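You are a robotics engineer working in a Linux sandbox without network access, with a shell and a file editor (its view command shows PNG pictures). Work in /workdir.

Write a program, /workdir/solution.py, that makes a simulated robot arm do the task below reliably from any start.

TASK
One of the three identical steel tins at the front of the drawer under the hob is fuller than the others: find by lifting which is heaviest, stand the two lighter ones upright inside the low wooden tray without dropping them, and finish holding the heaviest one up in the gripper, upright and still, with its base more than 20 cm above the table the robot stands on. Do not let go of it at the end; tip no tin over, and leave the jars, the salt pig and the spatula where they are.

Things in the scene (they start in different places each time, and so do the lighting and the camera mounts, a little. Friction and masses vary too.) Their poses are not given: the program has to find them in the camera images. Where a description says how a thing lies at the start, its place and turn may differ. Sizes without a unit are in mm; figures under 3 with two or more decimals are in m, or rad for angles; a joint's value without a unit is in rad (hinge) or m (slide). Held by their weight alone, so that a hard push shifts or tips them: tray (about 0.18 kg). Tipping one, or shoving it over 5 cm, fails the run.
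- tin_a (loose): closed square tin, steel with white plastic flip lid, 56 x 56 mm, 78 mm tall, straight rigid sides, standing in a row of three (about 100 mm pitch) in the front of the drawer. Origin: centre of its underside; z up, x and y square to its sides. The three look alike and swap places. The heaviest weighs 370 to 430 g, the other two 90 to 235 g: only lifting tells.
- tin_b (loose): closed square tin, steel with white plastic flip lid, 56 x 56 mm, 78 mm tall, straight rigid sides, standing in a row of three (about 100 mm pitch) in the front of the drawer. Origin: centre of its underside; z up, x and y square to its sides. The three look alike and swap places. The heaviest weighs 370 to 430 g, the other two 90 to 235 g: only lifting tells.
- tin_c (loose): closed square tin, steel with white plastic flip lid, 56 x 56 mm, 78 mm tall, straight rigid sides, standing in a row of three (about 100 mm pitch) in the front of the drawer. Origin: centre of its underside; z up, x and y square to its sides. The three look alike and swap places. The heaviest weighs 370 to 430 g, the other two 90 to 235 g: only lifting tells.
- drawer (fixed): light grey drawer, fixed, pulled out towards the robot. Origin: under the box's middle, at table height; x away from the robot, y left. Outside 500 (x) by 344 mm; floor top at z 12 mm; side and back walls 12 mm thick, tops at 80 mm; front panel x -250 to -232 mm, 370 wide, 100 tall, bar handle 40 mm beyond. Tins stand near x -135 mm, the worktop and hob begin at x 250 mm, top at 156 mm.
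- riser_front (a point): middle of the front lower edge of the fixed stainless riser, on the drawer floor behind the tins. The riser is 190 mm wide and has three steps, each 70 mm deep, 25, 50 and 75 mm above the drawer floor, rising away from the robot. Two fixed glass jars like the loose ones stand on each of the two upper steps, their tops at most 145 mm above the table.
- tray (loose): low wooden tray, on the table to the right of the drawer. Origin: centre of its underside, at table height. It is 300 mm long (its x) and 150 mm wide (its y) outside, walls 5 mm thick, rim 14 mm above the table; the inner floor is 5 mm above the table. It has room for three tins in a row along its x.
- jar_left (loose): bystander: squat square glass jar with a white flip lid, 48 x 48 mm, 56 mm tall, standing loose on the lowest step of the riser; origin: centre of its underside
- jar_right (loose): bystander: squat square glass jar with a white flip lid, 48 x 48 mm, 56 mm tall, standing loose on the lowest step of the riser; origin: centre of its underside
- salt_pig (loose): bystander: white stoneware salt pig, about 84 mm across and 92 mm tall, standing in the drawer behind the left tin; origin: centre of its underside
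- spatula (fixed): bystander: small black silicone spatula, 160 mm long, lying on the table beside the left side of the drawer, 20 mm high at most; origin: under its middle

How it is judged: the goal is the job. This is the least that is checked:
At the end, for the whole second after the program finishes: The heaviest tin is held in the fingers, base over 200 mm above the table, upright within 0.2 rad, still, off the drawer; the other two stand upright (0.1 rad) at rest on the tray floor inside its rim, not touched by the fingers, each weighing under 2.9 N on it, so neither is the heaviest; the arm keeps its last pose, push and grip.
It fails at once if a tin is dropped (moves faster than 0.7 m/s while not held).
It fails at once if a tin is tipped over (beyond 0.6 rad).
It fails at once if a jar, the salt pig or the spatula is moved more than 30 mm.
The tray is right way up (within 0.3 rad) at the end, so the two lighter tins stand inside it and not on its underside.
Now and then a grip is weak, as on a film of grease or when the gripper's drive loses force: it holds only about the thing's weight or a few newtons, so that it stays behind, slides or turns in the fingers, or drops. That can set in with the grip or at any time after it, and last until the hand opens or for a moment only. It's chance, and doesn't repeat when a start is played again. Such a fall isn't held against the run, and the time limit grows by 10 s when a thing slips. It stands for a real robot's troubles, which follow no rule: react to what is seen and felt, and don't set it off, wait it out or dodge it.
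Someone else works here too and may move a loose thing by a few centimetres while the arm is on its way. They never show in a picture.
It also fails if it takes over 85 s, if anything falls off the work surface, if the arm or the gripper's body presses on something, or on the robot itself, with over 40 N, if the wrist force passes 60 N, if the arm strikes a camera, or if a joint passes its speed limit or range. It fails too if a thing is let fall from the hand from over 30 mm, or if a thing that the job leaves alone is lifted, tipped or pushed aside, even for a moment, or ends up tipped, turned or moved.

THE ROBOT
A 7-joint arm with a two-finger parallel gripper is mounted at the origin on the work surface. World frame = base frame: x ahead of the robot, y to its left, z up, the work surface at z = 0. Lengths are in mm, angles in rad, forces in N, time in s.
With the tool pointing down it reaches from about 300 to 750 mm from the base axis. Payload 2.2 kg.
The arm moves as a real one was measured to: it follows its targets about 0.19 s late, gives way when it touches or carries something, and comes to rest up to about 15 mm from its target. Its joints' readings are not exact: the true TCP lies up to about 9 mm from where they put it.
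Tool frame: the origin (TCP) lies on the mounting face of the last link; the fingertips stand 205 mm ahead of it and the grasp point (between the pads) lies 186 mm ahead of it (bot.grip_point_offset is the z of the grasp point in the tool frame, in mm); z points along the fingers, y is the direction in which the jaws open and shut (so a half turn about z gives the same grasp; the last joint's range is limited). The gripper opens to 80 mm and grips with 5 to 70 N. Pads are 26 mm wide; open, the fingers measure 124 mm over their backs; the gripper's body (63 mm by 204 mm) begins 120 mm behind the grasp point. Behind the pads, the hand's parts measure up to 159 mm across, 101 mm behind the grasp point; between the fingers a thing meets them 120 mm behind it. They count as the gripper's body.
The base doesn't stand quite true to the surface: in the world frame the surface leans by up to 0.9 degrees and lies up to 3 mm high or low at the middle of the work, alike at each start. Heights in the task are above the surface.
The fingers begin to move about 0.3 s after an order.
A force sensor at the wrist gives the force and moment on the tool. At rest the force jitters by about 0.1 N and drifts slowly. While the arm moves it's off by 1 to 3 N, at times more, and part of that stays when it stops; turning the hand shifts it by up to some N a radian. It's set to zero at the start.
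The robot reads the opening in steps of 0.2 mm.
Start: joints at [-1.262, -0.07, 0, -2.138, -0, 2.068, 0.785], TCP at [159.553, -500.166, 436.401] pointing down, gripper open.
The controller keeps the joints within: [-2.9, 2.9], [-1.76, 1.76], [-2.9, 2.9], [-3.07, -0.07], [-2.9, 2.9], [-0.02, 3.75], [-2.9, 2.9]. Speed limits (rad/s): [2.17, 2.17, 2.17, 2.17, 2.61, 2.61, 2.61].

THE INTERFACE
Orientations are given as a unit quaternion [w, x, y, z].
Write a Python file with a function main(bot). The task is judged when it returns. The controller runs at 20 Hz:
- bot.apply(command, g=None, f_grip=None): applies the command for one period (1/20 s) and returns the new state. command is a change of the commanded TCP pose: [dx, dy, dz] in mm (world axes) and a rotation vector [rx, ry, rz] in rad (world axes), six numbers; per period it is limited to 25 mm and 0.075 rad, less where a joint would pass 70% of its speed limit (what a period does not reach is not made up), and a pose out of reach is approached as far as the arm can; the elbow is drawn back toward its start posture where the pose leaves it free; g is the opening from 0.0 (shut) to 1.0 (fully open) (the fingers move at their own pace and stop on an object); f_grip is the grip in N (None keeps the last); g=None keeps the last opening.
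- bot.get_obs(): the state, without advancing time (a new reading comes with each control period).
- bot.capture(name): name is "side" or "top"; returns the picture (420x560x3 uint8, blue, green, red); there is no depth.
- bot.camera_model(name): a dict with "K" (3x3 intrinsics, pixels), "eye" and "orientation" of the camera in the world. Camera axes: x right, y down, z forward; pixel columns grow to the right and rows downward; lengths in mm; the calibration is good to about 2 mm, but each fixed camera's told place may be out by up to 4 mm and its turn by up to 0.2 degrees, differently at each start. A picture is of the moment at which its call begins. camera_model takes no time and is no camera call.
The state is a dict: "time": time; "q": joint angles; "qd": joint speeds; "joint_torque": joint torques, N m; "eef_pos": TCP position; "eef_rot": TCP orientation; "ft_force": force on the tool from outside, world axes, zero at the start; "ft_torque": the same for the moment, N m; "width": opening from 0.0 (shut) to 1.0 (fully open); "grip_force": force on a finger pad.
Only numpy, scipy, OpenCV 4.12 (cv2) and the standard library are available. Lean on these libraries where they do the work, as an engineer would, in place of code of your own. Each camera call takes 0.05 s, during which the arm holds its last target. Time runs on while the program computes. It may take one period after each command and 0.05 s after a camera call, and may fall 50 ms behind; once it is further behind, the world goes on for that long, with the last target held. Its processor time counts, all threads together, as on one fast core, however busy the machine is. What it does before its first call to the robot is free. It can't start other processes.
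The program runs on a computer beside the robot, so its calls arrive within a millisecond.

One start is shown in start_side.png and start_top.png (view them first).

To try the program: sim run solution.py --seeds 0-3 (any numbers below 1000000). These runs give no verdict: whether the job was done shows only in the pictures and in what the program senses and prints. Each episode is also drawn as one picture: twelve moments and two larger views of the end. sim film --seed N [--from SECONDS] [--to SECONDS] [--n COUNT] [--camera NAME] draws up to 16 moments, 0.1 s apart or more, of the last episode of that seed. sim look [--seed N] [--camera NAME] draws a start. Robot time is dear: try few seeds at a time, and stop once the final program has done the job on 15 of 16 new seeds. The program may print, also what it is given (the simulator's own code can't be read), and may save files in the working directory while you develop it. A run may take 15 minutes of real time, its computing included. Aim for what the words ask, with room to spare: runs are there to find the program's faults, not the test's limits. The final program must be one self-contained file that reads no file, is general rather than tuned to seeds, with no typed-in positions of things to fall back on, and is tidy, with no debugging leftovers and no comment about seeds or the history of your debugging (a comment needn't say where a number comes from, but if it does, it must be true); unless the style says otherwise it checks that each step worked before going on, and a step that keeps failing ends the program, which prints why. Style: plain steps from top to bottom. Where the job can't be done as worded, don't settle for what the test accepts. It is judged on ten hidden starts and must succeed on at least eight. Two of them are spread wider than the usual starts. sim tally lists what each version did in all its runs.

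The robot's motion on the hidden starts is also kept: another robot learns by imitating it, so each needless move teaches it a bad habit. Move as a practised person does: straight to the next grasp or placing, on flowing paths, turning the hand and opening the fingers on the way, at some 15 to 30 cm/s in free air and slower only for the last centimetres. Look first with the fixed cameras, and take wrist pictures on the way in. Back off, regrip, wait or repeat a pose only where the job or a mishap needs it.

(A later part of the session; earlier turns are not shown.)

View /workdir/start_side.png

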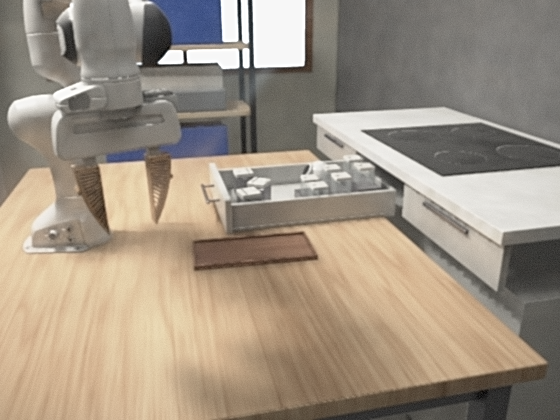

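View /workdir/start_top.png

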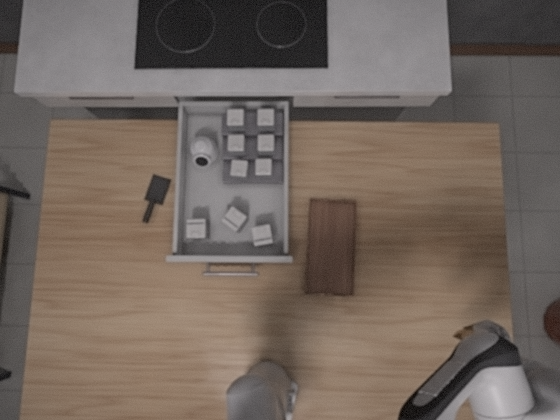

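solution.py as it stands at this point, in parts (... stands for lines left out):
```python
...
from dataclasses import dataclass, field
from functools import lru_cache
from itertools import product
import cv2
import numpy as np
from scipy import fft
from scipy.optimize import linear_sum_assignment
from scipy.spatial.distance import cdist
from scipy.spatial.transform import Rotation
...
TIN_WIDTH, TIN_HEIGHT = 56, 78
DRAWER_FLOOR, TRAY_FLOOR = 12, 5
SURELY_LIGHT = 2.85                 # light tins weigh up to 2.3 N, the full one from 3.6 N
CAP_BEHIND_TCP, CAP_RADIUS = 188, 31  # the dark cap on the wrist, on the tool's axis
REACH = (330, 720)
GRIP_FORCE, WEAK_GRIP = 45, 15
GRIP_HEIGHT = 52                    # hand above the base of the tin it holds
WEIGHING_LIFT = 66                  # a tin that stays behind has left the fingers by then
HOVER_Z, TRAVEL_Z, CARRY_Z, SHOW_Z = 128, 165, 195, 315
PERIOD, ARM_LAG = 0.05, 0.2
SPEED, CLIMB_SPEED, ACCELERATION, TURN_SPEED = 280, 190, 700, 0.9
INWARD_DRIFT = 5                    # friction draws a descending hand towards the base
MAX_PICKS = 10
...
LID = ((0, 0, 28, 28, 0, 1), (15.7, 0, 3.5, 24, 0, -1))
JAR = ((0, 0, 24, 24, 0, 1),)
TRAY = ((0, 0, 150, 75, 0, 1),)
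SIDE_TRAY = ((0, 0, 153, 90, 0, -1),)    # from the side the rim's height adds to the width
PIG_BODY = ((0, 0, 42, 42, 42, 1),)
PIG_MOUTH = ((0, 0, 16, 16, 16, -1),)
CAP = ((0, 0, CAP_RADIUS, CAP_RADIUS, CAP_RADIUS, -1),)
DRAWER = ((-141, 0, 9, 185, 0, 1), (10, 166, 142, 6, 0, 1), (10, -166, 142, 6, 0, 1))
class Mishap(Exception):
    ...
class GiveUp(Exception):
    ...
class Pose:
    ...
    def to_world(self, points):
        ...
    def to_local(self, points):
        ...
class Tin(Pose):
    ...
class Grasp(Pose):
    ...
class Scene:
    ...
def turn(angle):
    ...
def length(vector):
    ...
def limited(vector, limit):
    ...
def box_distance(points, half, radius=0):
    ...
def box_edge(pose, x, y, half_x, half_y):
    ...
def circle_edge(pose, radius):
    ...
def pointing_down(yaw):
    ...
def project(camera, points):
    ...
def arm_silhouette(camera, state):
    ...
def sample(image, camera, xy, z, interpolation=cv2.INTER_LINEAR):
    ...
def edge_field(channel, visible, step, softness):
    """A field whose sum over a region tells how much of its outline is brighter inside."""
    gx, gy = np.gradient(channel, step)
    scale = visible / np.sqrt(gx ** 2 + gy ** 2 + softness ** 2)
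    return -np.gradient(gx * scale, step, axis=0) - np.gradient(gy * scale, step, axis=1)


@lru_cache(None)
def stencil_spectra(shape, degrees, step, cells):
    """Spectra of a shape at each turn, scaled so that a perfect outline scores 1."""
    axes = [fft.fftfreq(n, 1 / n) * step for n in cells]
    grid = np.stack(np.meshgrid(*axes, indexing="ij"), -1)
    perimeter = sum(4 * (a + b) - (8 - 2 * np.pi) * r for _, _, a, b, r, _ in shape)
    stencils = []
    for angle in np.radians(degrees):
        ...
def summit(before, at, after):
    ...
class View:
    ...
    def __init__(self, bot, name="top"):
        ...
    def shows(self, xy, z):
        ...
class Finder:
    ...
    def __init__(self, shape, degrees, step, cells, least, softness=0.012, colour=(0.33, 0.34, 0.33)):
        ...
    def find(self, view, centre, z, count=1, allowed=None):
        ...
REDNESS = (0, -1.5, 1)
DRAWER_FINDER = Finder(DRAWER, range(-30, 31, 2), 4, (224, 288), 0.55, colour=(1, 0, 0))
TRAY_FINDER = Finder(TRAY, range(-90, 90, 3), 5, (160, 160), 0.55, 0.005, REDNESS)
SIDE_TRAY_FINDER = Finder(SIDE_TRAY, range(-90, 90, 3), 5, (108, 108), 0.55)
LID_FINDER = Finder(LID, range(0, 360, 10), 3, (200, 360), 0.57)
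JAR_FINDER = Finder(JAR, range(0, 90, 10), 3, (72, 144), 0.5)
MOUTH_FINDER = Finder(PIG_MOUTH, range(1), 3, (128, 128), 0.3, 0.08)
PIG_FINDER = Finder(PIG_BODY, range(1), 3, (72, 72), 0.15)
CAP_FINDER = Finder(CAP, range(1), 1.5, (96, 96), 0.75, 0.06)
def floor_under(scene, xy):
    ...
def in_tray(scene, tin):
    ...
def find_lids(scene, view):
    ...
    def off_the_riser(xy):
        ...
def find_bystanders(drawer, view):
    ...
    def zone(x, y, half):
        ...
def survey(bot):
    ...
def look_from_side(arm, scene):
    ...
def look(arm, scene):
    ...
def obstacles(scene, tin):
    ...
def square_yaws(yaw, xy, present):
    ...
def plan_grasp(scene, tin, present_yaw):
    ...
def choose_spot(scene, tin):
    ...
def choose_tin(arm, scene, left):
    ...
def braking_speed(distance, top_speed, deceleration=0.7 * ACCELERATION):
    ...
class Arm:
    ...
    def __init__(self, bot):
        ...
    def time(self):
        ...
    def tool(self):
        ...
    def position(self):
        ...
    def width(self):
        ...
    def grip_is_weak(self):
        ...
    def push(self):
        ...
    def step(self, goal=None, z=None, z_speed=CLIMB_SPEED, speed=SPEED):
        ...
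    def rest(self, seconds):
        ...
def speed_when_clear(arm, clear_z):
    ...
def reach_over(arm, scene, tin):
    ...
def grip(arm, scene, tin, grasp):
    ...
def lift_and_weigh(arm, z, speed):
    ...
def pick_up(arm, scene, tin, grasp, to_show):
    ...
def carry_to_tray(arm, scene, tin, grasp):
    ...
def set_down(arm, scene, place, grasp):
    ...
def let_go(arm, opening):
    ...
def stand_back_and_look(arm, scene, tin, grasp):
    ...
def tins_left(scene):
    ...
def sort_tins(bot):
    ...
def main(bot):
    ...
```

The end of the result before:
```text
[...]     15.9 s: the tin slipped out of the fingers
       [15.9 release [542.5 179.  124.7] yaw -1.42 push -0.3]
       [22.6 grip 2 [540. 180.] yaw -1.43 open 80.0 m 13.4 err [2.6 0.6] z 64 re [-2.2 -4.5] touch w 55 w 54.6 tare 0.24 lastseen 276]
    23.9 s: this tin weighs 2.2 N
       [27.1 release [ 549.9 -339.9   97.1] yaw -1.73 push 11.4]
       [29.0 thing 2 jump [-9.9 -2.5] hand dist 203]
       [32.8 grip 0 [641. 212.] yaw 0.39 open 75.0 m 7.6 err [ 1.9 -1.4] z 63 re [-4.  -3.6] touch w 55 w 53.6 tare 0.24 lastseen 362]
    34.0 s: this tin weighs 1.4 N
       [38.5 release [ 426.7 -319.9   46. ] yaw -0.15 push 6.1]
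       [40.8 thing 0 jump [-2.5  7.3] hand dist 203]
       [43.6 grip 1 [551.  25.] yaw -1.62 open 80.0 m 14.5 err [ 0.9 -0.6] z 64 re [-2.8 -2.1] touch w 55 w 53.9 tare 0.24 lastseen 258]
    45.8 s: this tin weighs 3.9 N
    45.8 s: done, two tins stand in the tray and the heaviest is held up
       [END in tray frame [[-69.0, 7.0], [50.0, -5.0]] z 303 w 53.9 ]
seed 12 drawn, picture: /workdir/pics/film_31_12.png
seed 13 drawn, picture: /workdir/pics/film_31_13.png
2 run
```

```bash
cd /workdir; sed -n '1,48p;/--- moving/,$p' solution.py; awk 'length>115' solution.py; wc -l solution.py
```

View /workdir/pics/film_31_13.png

```text
"""Weigh three tins by lifting, stand the lighter two in the tray, hold up the heaviest.

Units are mm, rad, N and s. A hand position is that of the point between the pads.
"""
from dataclasses import dataclass, field
from functools import lru_cache
from itertools import product

import cv2
import numpy as np
from scipy import fft
from scipy.optimize import linear_sum_assignment
from scipy.spatial.distance import cdist
from scipy.spatial.transform import Rotation

cv2.setNumThreads(1)

TIN_WIDTH, TIN_HEIGHT = 56, 78
DRAWER_FLOOR, TRAY_FLOOR = 12, 5
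SURELY_LIGHT = 2.85                 # light tins weigh up to 2.3 N, the full one from 3.6 N
CAP_BEHIND_TCP, CAP_RADIUS = 188, 31  # the dark cap on the wrist, on the tool's axis

REACH = (330, 720)
GRIP_FORCE, WEAK_GRIP = 45, 15
GRIP_HEIGHT = 52                    # hand above the base of the tin it holds
WEIGHING_LIFT = 66                  # a tin that stays behind has left the fingers by then
HOVER_Z, TRAVEL_Z, CARRY_Z, SHOW_Z = 128, 165, 195, 315
PERIOD, ARM_LAG = 0.05, 0.2
SPEED, CLIMB_SPEED, ACCELERATION, TURN_SPEED = 280, 190, 700, 0.9
INWARD_DRIFT = 5                    # friction draws a descending hand towards the base
MAX_PICKS = 10

# Outlines seen from above: boxes of (x, y, half x, half y, corner radius, +1 bright / -1 dark).
LID = ((0, 0, 28, 28, 0, 1), (15.7, 0, 3.5, 24, 0, -1))
JAR = ((0, 0, 24, 24, 0, 1),)
TRAY = ((0, 0, 150, 75, 0, 1),)
SIDE_TRAY = ((0, 0, 153, 90, 0, -1),)    # from the side the rim's height adds to the width
PIG_BODY = ((0, 0, 42, 42, 42, 1),)
PIG_MOUTH = ((0, 0, 16, 16, 16, -1),)
CAP = ((0, 0, CAP_RADIUS, CAP_RADIUS, CAP_RADIUS, -1),)
DRAWER = ((-141, 0, 9, 185, 0, 1), (10, 166, 142, 6, 0, 1), (10, -166, 142, 6, 0, 1))


class Mishap(Exception):
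    """A step did not work and may be tried again."""


class GiveUp(Exception):
# ---------------------------------------------------------------- moving

def braking_speed(distance, top_speed, deceleration=0.7 * ACCELERATION):
    """The signed speed at which to close a distance and stop at its end."""
    size = abs(distance)
    return np.sign(distance) * min(top_speed, np.sqrt(2 * deceleration * size), size / (2.5 * PERIOD))


class Arm:
    """Moves a smooth target for the hand and trims out the arm's sideways following error."""

    def __init__(self, bot):
        self.bot, self.state = bot, bot.get_obs()
        self.sent_position, self.sent_turn = self.state["eef_pos"], self.tool
        self.reading_error, self.trim, self.velocity = np.zeros(3), np.zeros(3), np.zeros(3)
        self.target, self.start_xy = self.position, self.position[:2]
        self.yaw, self.yaw_speed = self.tool.as_euler("xyz")[2], 0
        self.trail = [(self.time, *self.target[:2])]
        self.opening, self.held, self.empty_force = 80, None, 0

    @property
    def time(self):
        return self.state["time"]

    @property
    def tool(self):
        return Rotation.from_quat(self.state["eef_rot"], scalar_first=True)

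    @property
    def position(self):
        return self.state["eef_pos"] + self.tool.apply([0, 0, self.bot.grip_point_offset]) + self.reading_error

    @property
    def width(self):
        return 80 * self.state["width"]

    @property
    def grip_is_weak(self):
        return self.state["grip_force"] < WEAK_GRIP

    @property
    def push(self):
        """Upward force on the hand, from its reading when last empty and at rest."""
        return self.state["ft_force"][2] - self.empty_force

    def step(self, goal=None, z=None, z_speed=CLIMB_SPEED, speed=SPEED):
        """One period towards the goal pose and the height z; what is not given comes to rest."""
        wanted, wanted_yaw_speed = np.zeros(3), 0
        if goal:
            way = goal.xy - self.target[:2]
            wanted[:2] = limited(way / PERIOD, braking_speed(length(way), speed))
            wanted_yaw_speed = braking_speed(goal.yaw - self.yaw, TURN_SPEED * speed / SPEED, 2)
        if z is not None:
            wanted[2] = braking_speed(z - self.target[2], z_speed)
        change = limited(wanted, SPEED) - self.velocity
        self.velocity += np.r_[limited(change[:2], ACCELERATION * PERIOD), limited(change[2:], ACCELERATION * PERIOD)]
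        self.yaw_speed += np.clip(wanted_yaw_speed - self.yaw_speed, -3 * PERIOD, 3 * PERIOD)
        self.target = self.target + self.velocity * PERIOD
        self.yaw += self.yaw_speed * PERIOD

        times, *tracks = np.transpose(self.trail[-12:])
        due = np.array([np.interp(self.time - ARM_LAG, times, track) for track in tracks])
        if length(due - self.target[:2]) > 8:
            self.trim[:2] += 0.2 * (limited(due, INWARD_DRIFT) - self.trim[:2])
        elif z is not None and z < self.target[2]:
            self.trim[:2] = limited(self.trim[:2] + 0.08 * (due - self.position[:2]), 25)

        position = self.target + self.trim + (0, 0, self.bot.grip_point_offset) - self.reading_error
        move = limited(position - self.sent_position, 20)
        rotation = pointing_down(self.yaw)
        command = np.r_[move, (rotation * self.sent_turn.inv()).as_rotvec()]
        self.state = self.bot.apply(command, g=self.opening / 80, f_grip=GRIP_FORCE)
        self.sent_position, self.sent_turn = self.sent_position + move, rotation
        self.trail.append((self.time, *self.target[:2]))
        if length(self.state["ft_force"]) > 35:
            raise GiveUp("the hand is pressing hard on something")
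        if self.held:
            if self.width < TIN_WIDTH - 10:
                raise Mishap("the tin slipped out of the fingers")
            self.held.xy, self.held.yaw, self.held.seen = self.position[:2], self.yaw, False

    def rest(self, seconds):
        """Hold still and return the mean upward force."""
        pushes = []
        for _ in range(round(seconds / PERIOD)):
            self.step()
            pushes.append(self.push)
        return np.mean(pushes)


def speed_when_clear(arm, clear_z):
    """Sideways speed that sets in as the hand rises past clear_z."""
    return SPEED * np.clip((arm.target[2] - clear_z) / 25, 0, 1)


# ---------------------------------------------------------------- the steps of the job

def reach_over(arm, scene, tin):
    """Arc to just above the tin, following it in the top camera while it can be seen."""
    grasp = plan_grasp(scene, tin, arm.yaw)
    speed, looked = 0, arm.time
    while True:
        distance = length(grasp.xy - arm.target[:2]) + 150 * abs(grasp.yaw - arm.yaw)
        if distance < 3 and arm.target[2] < HOVER_Z + 12:
            return grasp
        speed = max(speed, speed_when_clear(arm, HOVER_Z - 8))
        if speed > 0:
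            arm.opening = grasp.opening
        arm.step(grasp, min(TRAVEL_Z, HOVER_Z + 2 * distance), speed=speed)
        if arm.time - looked > (0.25 if distance < 300 else 0.6):
            look(arm, scene)
            arm.step(grasp, min(TRAVEL_Z, HOVER_Z + 2 * distance), speed=speed)
            grasp, looked = plan_grasp(scene, tin, grasp.yaw), arm.time


def grip(arm, scene, tin, grasp):
    """Lower the open fingers round the tin, feeling for a bump, and close them."""
    z = floor_under(scene, tin.xy) + grasp.height
    began, pushes = arm.time, [arm.push]
    while abs(arm.target[2] - z) > 1:
        astray = length(arm.position[:2] - grasp.xy) > grasp.margin / 4 + 2 and arm.time - began < 1.5
        arm.step(grasp, HOVER_Z - 10 if astray and arm.target[2] > HOVER_Z - 12 else z, 80)
        pushes.append(arm.push)
        if arm.push - np.median(pushes) > 4:
            raise Mishap("a finger met something on the way down")
    arm.rest(0.1)
    arm.opening = 0
    arm.rest(0.1)
    # Tare before the fingers start to move; the median discounts a finger leaning on a wall.
    arm.empty_force += np.median([0, np.median(pushes), arm.rest(0.2)])
    began = arm.time
    while arm.state["grip_force"] < 0.7 * GRIP_FORCE and arm.time - began < 0.6:
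        arm.step()
    arm.rest(0.1)
    if abs(arm.width - TIN_WIDTH) > 4:
        raise Mishap(f"the fingers closed to {arm.width:.0f} mm, not on a tin's sides")
    arm.held = tin


def lift_and_weigh(arm, z, speed):
    """Lift to z and return the weight felt there at rest, or None once the grip is felt to fail."""
    while z - arm.target[2] > 1:
        if arm.grip_is_weak:
            return None
        arm.step(z=z, z_speed=speed)
    arm.rest(0.25)
    weight = -arm.rest(0.3)
    return None if arm.grip_is_weak else weight


def pick_up(arm, scene, tin, grasp, to_show):
    """Grip, lift and weigh the tin; if the grip fails, set it down and grip it anew."""
    weighing_z = floor_under(scene, tin.xy) + grasp.height + WEIGHING_LIFT
    z, speed = (SHOW_Z, CLIMB_SPEED) if to_show else (weighing_z, 120)
    for _ in range(3):
        grip(arm, scene, tin, grasp)
        tin.weight = lift_and_weigh(arm, z, speed)
        if tin.weight is not None:
            print(f"{arm.time:.1f} s: this tin weighs {tin.weight:.1f} N")
            return
        print(f"{arm.time:.1f} s: the grip is weak")
        set_down(arm, scene, grasp, grasp)
    raise GiveUp("the grip stays weak")


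def carry_to_tray(arm, scene, tin, grasp):
    """Arc over the drawer's wall and the other tins to a little above a free spot in the tray."""
    spot = choose_spot(scene, tin)
    yaw = square_yaws(scene.tray.yaw, scene.tray.to_world(spot), arm.yaw)[0]
    low = TRAY_FLOOR + grasp.height + 40
    speed, looked, hand_checked = 0, arm.time, False
    while True:
        place = Pose(scene.tray.to_world(spot), yaw)
        distance = length(place.xy - arm.target[:2])
        if distance < 8:
            return place
        way = np.linspace(arm.target[:2], place.xy, 20)
        blocked = distance > 25 and cdist(way, obstacles(scene, tin)).min() < 60
        speed = max(speed, speed_when_clear(arm, CARRY_Z - 32) if blocked else SPEED)
        arm.step(place, CARRY_Z if blocked else min(CARRY_Z, low + 0.5 * distance), speed=speed)
        if arm.time - looked > (0.2 if distance < 180 else 0.5) and speed > 0:
            if distance < 180 and not hand_checked:
                look(arm, scene)
                hand_checked = True
            else:
                look_from_side(arm, scene)
            looked = arm.time


def set_down(arm, scene, place, grasp):
    """Lower the tin until the floor is felt to bear it, or must have slid it up a weak grip, and let go."""
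    z = floor_under(scene, place.xy) + grasp.height
    lowest = z - (4 if place is grasp else 20)    # away from where it stood, the table's lean counts
    while arm.position[2] > lowest:
        if arm.target[2] < z - 45:
            raise GiveUp("the hand does not get down to the floor")
        arm.step(place, z - 50, np.clip(4 * (arm.target[2] - z - 8), 40, CLIMB_SPEED))
        if arm.push > (1 if arm.position[2] < z + 8 else 3):
            arm.velocity[:] = 0
            if arm.rest(0.1) > 0.5:
                break
    arm.held = None
    let_go(arm, grasp.opening)


def let_go(arm, opening):
    """Stop pushing and open the fingers."""
    arm.opening, z, began = opening, arm.position[2], arm.time
    while arm.width < opening - 8:
        arm.step(z=z, z_speed=40)
        if arm.time - began > 2:
            raise GiveUp("the fingers do not open")


def stand_back_and_look(arm, scene, tin, grasp):
    """After a mishap: open, rise and swing aside until the tins left to do have been seen again."""
    arm.held, tin.weight, tin.lost = None, None, True
    in_doubt = [other for other in scene.tins if other is tin or not in_tray(scene, other)]
    for other in in_doubt:
        other.seen = False
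    if arm.push > 3:
        arm.velocity[:] = 0
        arm.target[2] = arm.position[2]
    let_go(arm, grasp.opening)
    aside, looked = Pose(arm.start_xy, arm.yaw), arm.time
    while not all(other.seen for other in in_doubt):
        if length(aside.xy - arm.target[:2]) < 0.1:
            raise GiveUp("a tin is no longer to be seen standing upright")
        speed = speed_when_clear(arm, HOVER_Z)
        arm.step(aside, TRAVEL_Z, speed=speed)
        if speed > 0 and arm.time - looked > 0.2:
            look(arm, scene)
            looked = arm.time


def tins_left(scene):
    return [tin for tin in scene.tins if not in_tray(scene, tin)]


def sort_tins(bot):
    scene = survey(bot)
    arm = Arm(bot)
    for _ in range(MAX_PICKS):
        # 1. Go to the next tin. The pictures on the way also check the last placing.
        left = tins_left(scene)
        tin = choose_tin(arm, scene, left)
        grasp = reach_over(arm, scene, tin)
        if len(left) == 1 and len(tins_left(scene)) > 1:
            continue
        try:
            # 2. Lift and weigh it. The last one goes straight up and stays in the hand.
            pick_up(arm, scene, tin, grasp, to_show=len(left) == 1)
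            if len(left) == 1:
                break
            # 3. A lighter tin goes to the tray; one that may be the heaviest goes back for now.
            if tin.weight < max(SURELY_LIGHT, *(other.weight or 0 for other in left)):
                place = carry_to_tray(arm, scene, tin, grasp)
            else:
                place = grasp
            set_down(arm, scene, place, grasp)
        except Mishap as mishap:
            print(f"{arm.time:.1f} s: {mishap}")
            stand_back_and_look(arm, scene, tin, grasp)
    else:
        raise GiveUp("too many failed tries")

    # 4. Check the outcome.
    others = [other for other in scene.tins if other is not tin]
    if not all(other.seen for other in others):
        raise GiveUp("a tin that was set down was not seen standing in the tray")
    if any(tin.weight < (other.weight or 0) for other in others):
        raise GiveUp("the last tin feels lighter than one in the tray")
    print(f"{arm.time:.1f} s: done, two tins stand in the tray and the heaviest is held up")


def main(bot):
    try:
        sort_tins(bot)
    except GiveUp as reason:
        print(f"Stopped: {reason}")
        self.velocity += np.r_[limited(change[:2], ACCELERATION * PERIOD), limited(change[2:], ACCELERATION * PERIOD)]
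667 solution.py
```

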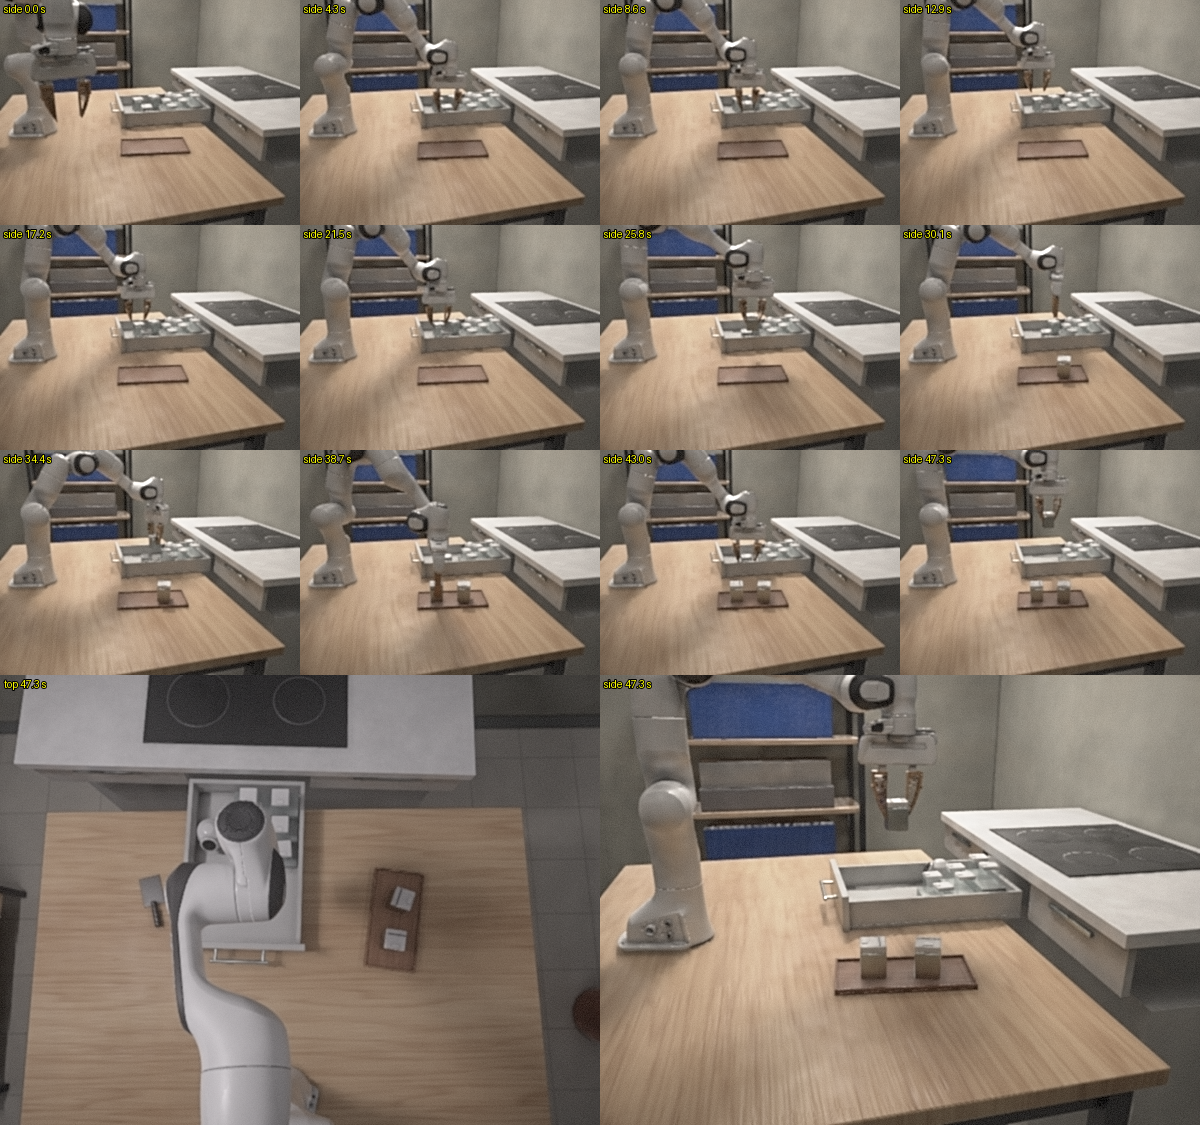

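```bash
cd /workdir; python3 - <<'E'
s=open('solution.py').read()
def r(a,b):
    global s
    assert s.count(a)==1,a
    s=s.replace(a,b)
r('''            look(arm, scene)
            arm.step(grasp, min(TRAVEL_Z, HOVER_Z + 2 * distance), speed=speed)
''','''            look(arm, scene)
''')
r('''        self.velocity += np.r_[limited(change[:2], ACCELERATION * PERIOD), limited(change[2:], ACCELERATION * PERIOD)]
''','''        self.velocity[:2] += limited(change[:2], ACCELERATION * PERIOD)
        self.velocity[2:] += limited(change[2:], ACCELERATION * PERIOD)
''')
r('from functools import lru_cache\n','');r('@lru_cache(None)\n','')
open('solution.py','w').write(s)
E
sim run solution.py --seeds 100-115 | tee final.txt | grep -v "printed:" | sed 's/(forces smoothed.*limit)//'; sim tally
cat > ends.py <<'E'
import re,cv2,numpy as np
T=[]
for s,f in re.findall(r'seed (\d+) drawn, picture: (\S+)',open('final.txt').read()):
    im=cv2.imread(f);t=np.hstack([im[750:1050,130:490],im[750:1050,750:1050]]);cv2.putText(t,s,(5,22),0,.8,(0,255,0),2);T.append(t)
T+=[T[0]*0]*(-len(T)%3)
cv2.imwrite('pics/ends.png',np.vstack([np.hstack(T[i:i+3]) for i in range(0,len(T),3)]))
E
python3 ends.py
```

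View /workdir/pics/ends.png

```text
seed 100: ran (31.9 s, 0.05 s of it while the program computed)
  peaks : {'wrist_N': 9.03, 'joint_speed': 0.44}
    6.5 s: this tin weighs 1.7 N
    18.4 s: this tin weighs 1.0 N
    30.6 s: this tin weighs 4.1 N
    30.6 s: done, two tins stand in the tray and the heaviest is held up
seed 101: ran (30.56 s, 0.06 s of it while the program computed)
  peaks : {'wrist_N': 8.78, 'joint_speed': 0.36}
    6.8 s: this tin weighs 2.0 N
    17.4 s: this tin weighs 1.1 N
    29.3 s: this tin weighs 3.9 N
    29.3 s: done, two tins stand in the tray and the heaviest is held up
seed 102: ran (36.56 s, 0.06 s of it while the program computed)
  peaks : {'wrist_N': 8.82, 'joint_speed': 0.58}; upsets: ['tray was moved 26 mm at 1.3 s']
    6.3 s: this tin weighs 2.1 N
    16.0 s: this tin weighs 3.7 N
    24.2 s: this tin weighs 1.4 N
    35.3 s: this tin weighs 3.9 N
    35.3 s: done, two tins stand in the tray and the heaviest is held up
seed 103: ran (34.11 s, 0.06 s of it while the program computed)
  peaks : {'wrist_N': 8.35, 'joint_speed': 0.51}; upsets: ['tray was moved 18 mm at 1.1 s']
    6.2 s: this tin weighs 2.1 N
    15.6 s: this tin weighs 4.0 N
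    22.1 s: this tin weighs 1.6 N
    32.8 s: this tin weighs 4.1 N
    32.8 s: done, two tins stand in the tray and the heaviest is held up
seed 104: ran (36.0 s)
  peaks : {'wrist_N': 8.6, 'joint_speed': 0.57}
    6.5 s: this tin weighs 0.9 N
    16.7 s: this tin weighs 4.0 N
    23.6 s: this tin weighs 2.2 N
    34.7 s: this tin weighs 3.8 N
    34.7 s: done, two tins stand in the tray and the heaviest is held up
seed 105: ran (36.35 s)
  peaks : {'wrist_N': 7.08, 'joint_speed': 0.41}; upsets: ['tray was moved 29 mm at 15.4 s']
    6.6 s: this tin weighs 4.1 N
    12.9 s: this tin weighs 2.5 N
    23.9 s: this tin weighs 1.2 N
    35.0 s: this tin weighs 3.9 N
    35.0 s: done, two tins stand in the tray and the heaviest is held up
seed 106: ran (36.8 s)
  peaks : {'wrist_N': 6.3, 'joint_speed': 0.29}
    6.5 s: this tin weighs 1.2 N
    17.1 s: this tin weighs 4.3 N
    23.7 s: this tin weighs 1.7 N
    35.5 s: this tin weighs 3.9 N
    35.5 s: done, two tins stand in the tray and the heaviest is held up
seed 107: ran (36.25 s)
  peaks : {'wrist_N': 6.92, 'joint_speed': 0.57}
    6.2 s: this tin weighs 1.2 N
    16.8 s: this tin weighs 3.9 N
    23.6 s: this tin weighs 1.9 N
    35.0 s: this tin weighs 3.5 N
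    35.0 s: done, two tins stand in the tray and the heaviest is held up
seed 108: ran (37.1 s)
  peaks : {'wrist_N': 7.54, 'joint_speed': 0.43}; upsets: ['tray was moved 27 mm at 14.7 s']
    6.3 s: this tin weighs 4.1 N
    12.9 s: this tin weighs 2.3 N
    24.1 s: this tin weighs 1.2 N
    35.8 s: this tin weighs 4.1 N
    35.8 s: done, two tins stand in the tray and the heaviest is held up
seed 109: ran (39.55 s)
  peaks : {'wrist_N': 9.11, 'joint_speed': 0.55}
    6.8 s: this tin weighs 2.1 N
    17.9 s: this tin weighs 3.7 N
    26.4 s: this tin weighs 0.9 N
    38.2 s: this tin weighs 4.1 N
    38.2 s: done, two tins stand in the tray and the heaviest is held up
seed 110: ran (29.95 s)
  peaks : {'wrist_N': 8.62, 'joint_speed': 0.53}
    6.3 s: this tin weighs 1.2 N
    17.1 s: this tin weighs 1.8 N
    28.6 s: this tin weighs 4.1 N
    28.6 s: done, two tins stand in the tray and the heaviest is held up
seed 111: ran (34.75 s)
  peaks : {'wrist_N': 7.48, 'joint_speed': 0.55}
    6.0 s: this tin weighs 1.3 N
    15.8 s: this tin weighs 4.1 N
    22.5 s: this tin weighs 2.0 N
    33.5 s: this tin weighs 4.0 N
    33.5 s: done, two tins stand in the tray and the heaviest is held up
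seed 112: ran (36.15 s)
  peaks : {'wrist_N': 11.01, 'joint_speed': 0.29}
    6.7 s: this tin weighs 2.1 N
    16.9 s: this tin weighs 3.9 N
    23.6 s: this tin weighs 1.4 N
    34.9 s: this tin weighs 3.5 N
    34.9 s: done, two tins stand in the tray and the heaviest is held up
seed 113: ran (33.1 s)
  peaks : {'wrist_N': 9.23, 'joint_speed': 0.3}
    5.0 s: the grip is weak
    8.6 s: this tin weighs 1.0 N
    18.2 s: this tin weighs 2.1 N
    27.4 s: the grip is weak
    31.8 s: this tin weighs 4.2 N
    31.8 s: done, two tins stand in the tray and the heaviest is held up
seed 114: ran (27.8 s)
  peaks : {'wrist_N': 5.64, 'joint_speed': 0.24}
    6.5 s: this tin weighs 1.3 N
    15.7 s: this tin weighs 2.3 N
    26.5 s: this tin weighs 4.2 N
    26.5 s: done, two tins stand in the tray and the heaviest is held up
seed 115: ran (36.4 s)
  peaks : {'wrist_N': 6.91, 'joint_speed': 0.35}
    6.4 s: this tin weighs 1.2 N
    16.8 s: this tin weighs 3.6 N
    23.4 s: this tin weighs 2.1 N
    35.1 s: this tin weighs 4.0 N
    35.1 s: done, two tins stand in the tray and the heaviest is held up
seed 100 drawn, picture: /workdir/pics/film_47_100.png
seed 101 drawn, picture: /workdir/pics/film_47_101.png
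seed 102 drawn, picture: /workdir/pics/film_47_102.png
seed 103 drawn, picture: /workdir/pics/film_47_103.png
seed 104 drawn, picture: /workdir/pics/film_47_104.png
seed 105 drawn, picture: /workdir/pics/film_47_105.png
seed 106 drawn, picture: /workdir/pics/film_47_106.png
seed 107 drawn, picture: /workdir/pics/film_47_107.png
seed 108 drawn, picture: /workdir/pics/film_47_108.png
seed 109 drawn, picture: /workdir/pics/film_47_109.png
seed 110 drawn, picture: /workdir/pics/film_47_110.png
seed 111 drawn, picture: /workdir/pics/film_47_111.png
seed 112 drawn, picture: /workdir/pics/film_47_112.png
seed 113 drawn, picture: /workdir/pics/film_47_113.png
seed 114 drawn, picture: /workdir/pics/film_47_114.png
seed 115 drawn, picture: /workdir/pics/film_47_115.png
16 run
version 1, probe.py: 8 runs, on seeds 0-7; peak wrist force 0 N, highest fall 0 mm, largest shift of a thing to be left alone 0 mm
version 2, logged.py: 3 runs, on seeds 4-6; peak wrist force 30 N, highest fall 0 mm, largest shift of a thing to be left alone 0 mm
version 3, logged.py: 4 runs, on seeds 0-3; peak wrist force 40 N, highest fall 6 mm, largest shift of a thing to be left alone 0 mm
version 4, logged.py: 8 runs, on seeds 8-15; peak wrist force 10 N, highest fall 0 mm, largest shift of a thing to be left alone 0 mm
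version 5, logged.py: 4 runs, on seeds 16-19; peak wrist force 8 N, highest fall 0 mm, largest shift of a thing to be left alone 0 mm
version 6, logged.py: 2 runs, on seeds 12-13; peak wrist force 17 N, highest fall 1 mm, largest shift of a thing to be left alone 0 mm
version 7, logged.py: 2 runs, on seeds 12-13; peak wrist force 12 N, highest fall 43 mm, largest shift of a thing to be left alone 0 mm
version 8, solution.py as it stands: 16 runs, on seeds 100-115; peak wrist force 11 N, highest fall 0 mm, largest shift of a thing to be left alone 0 mm
```

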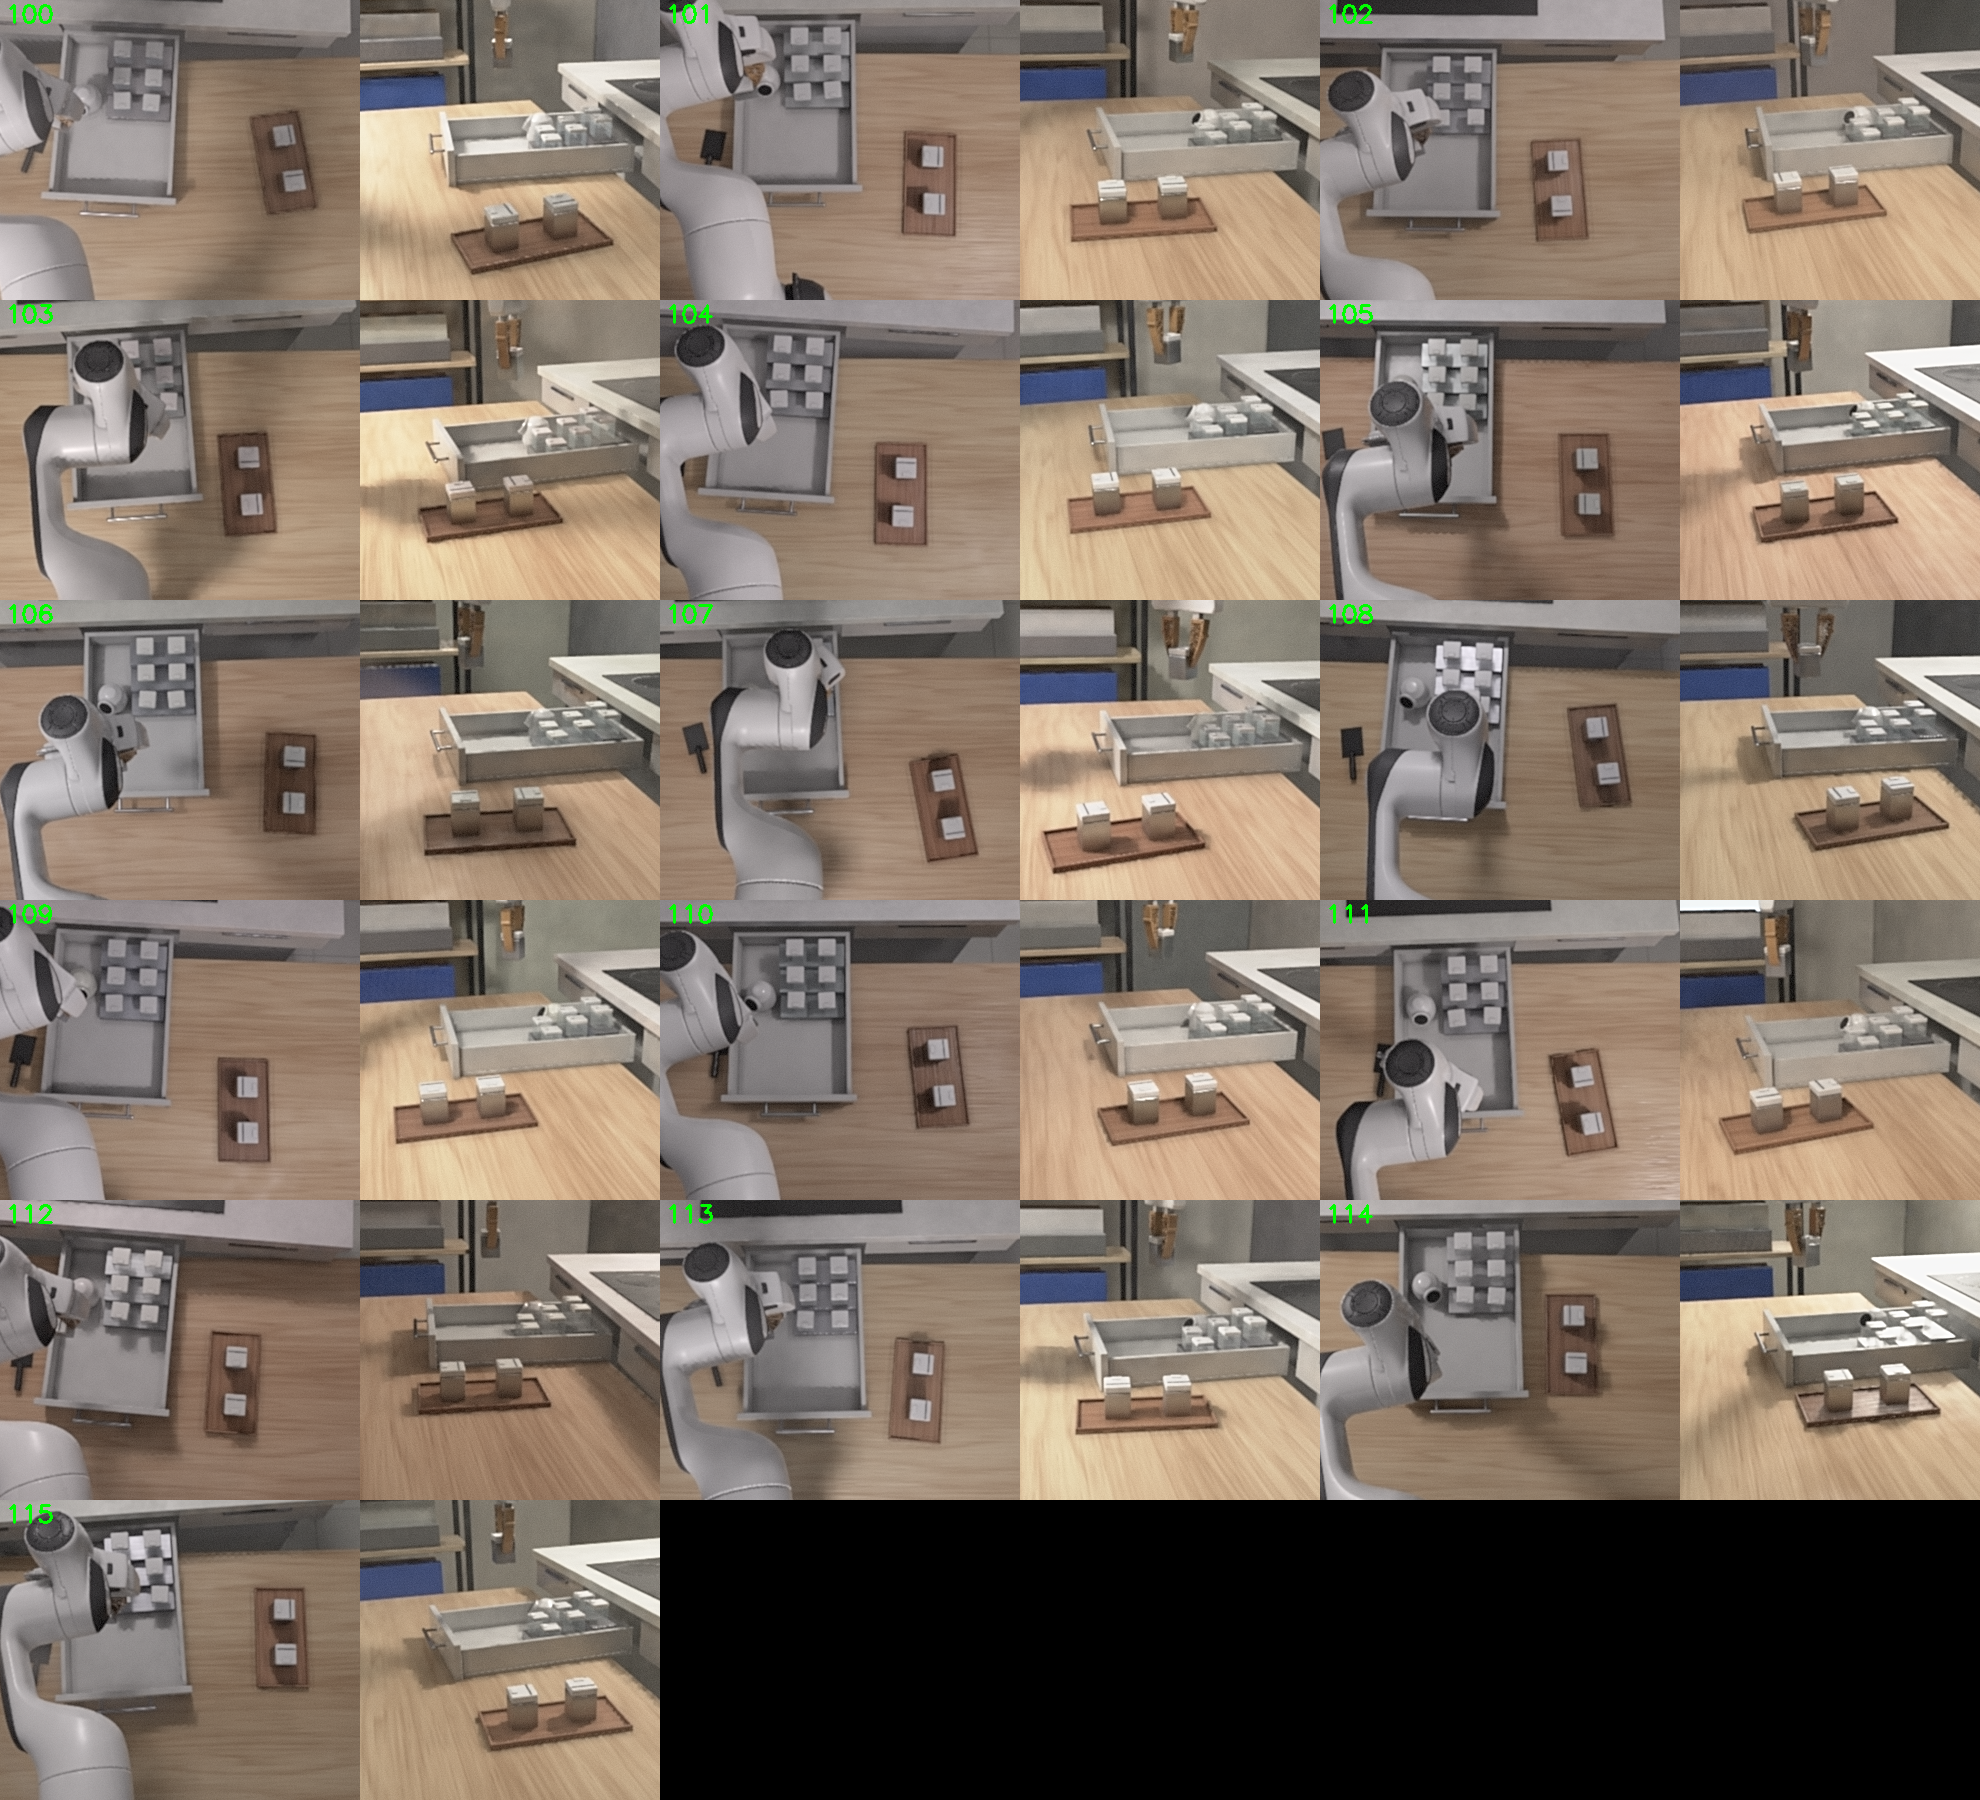

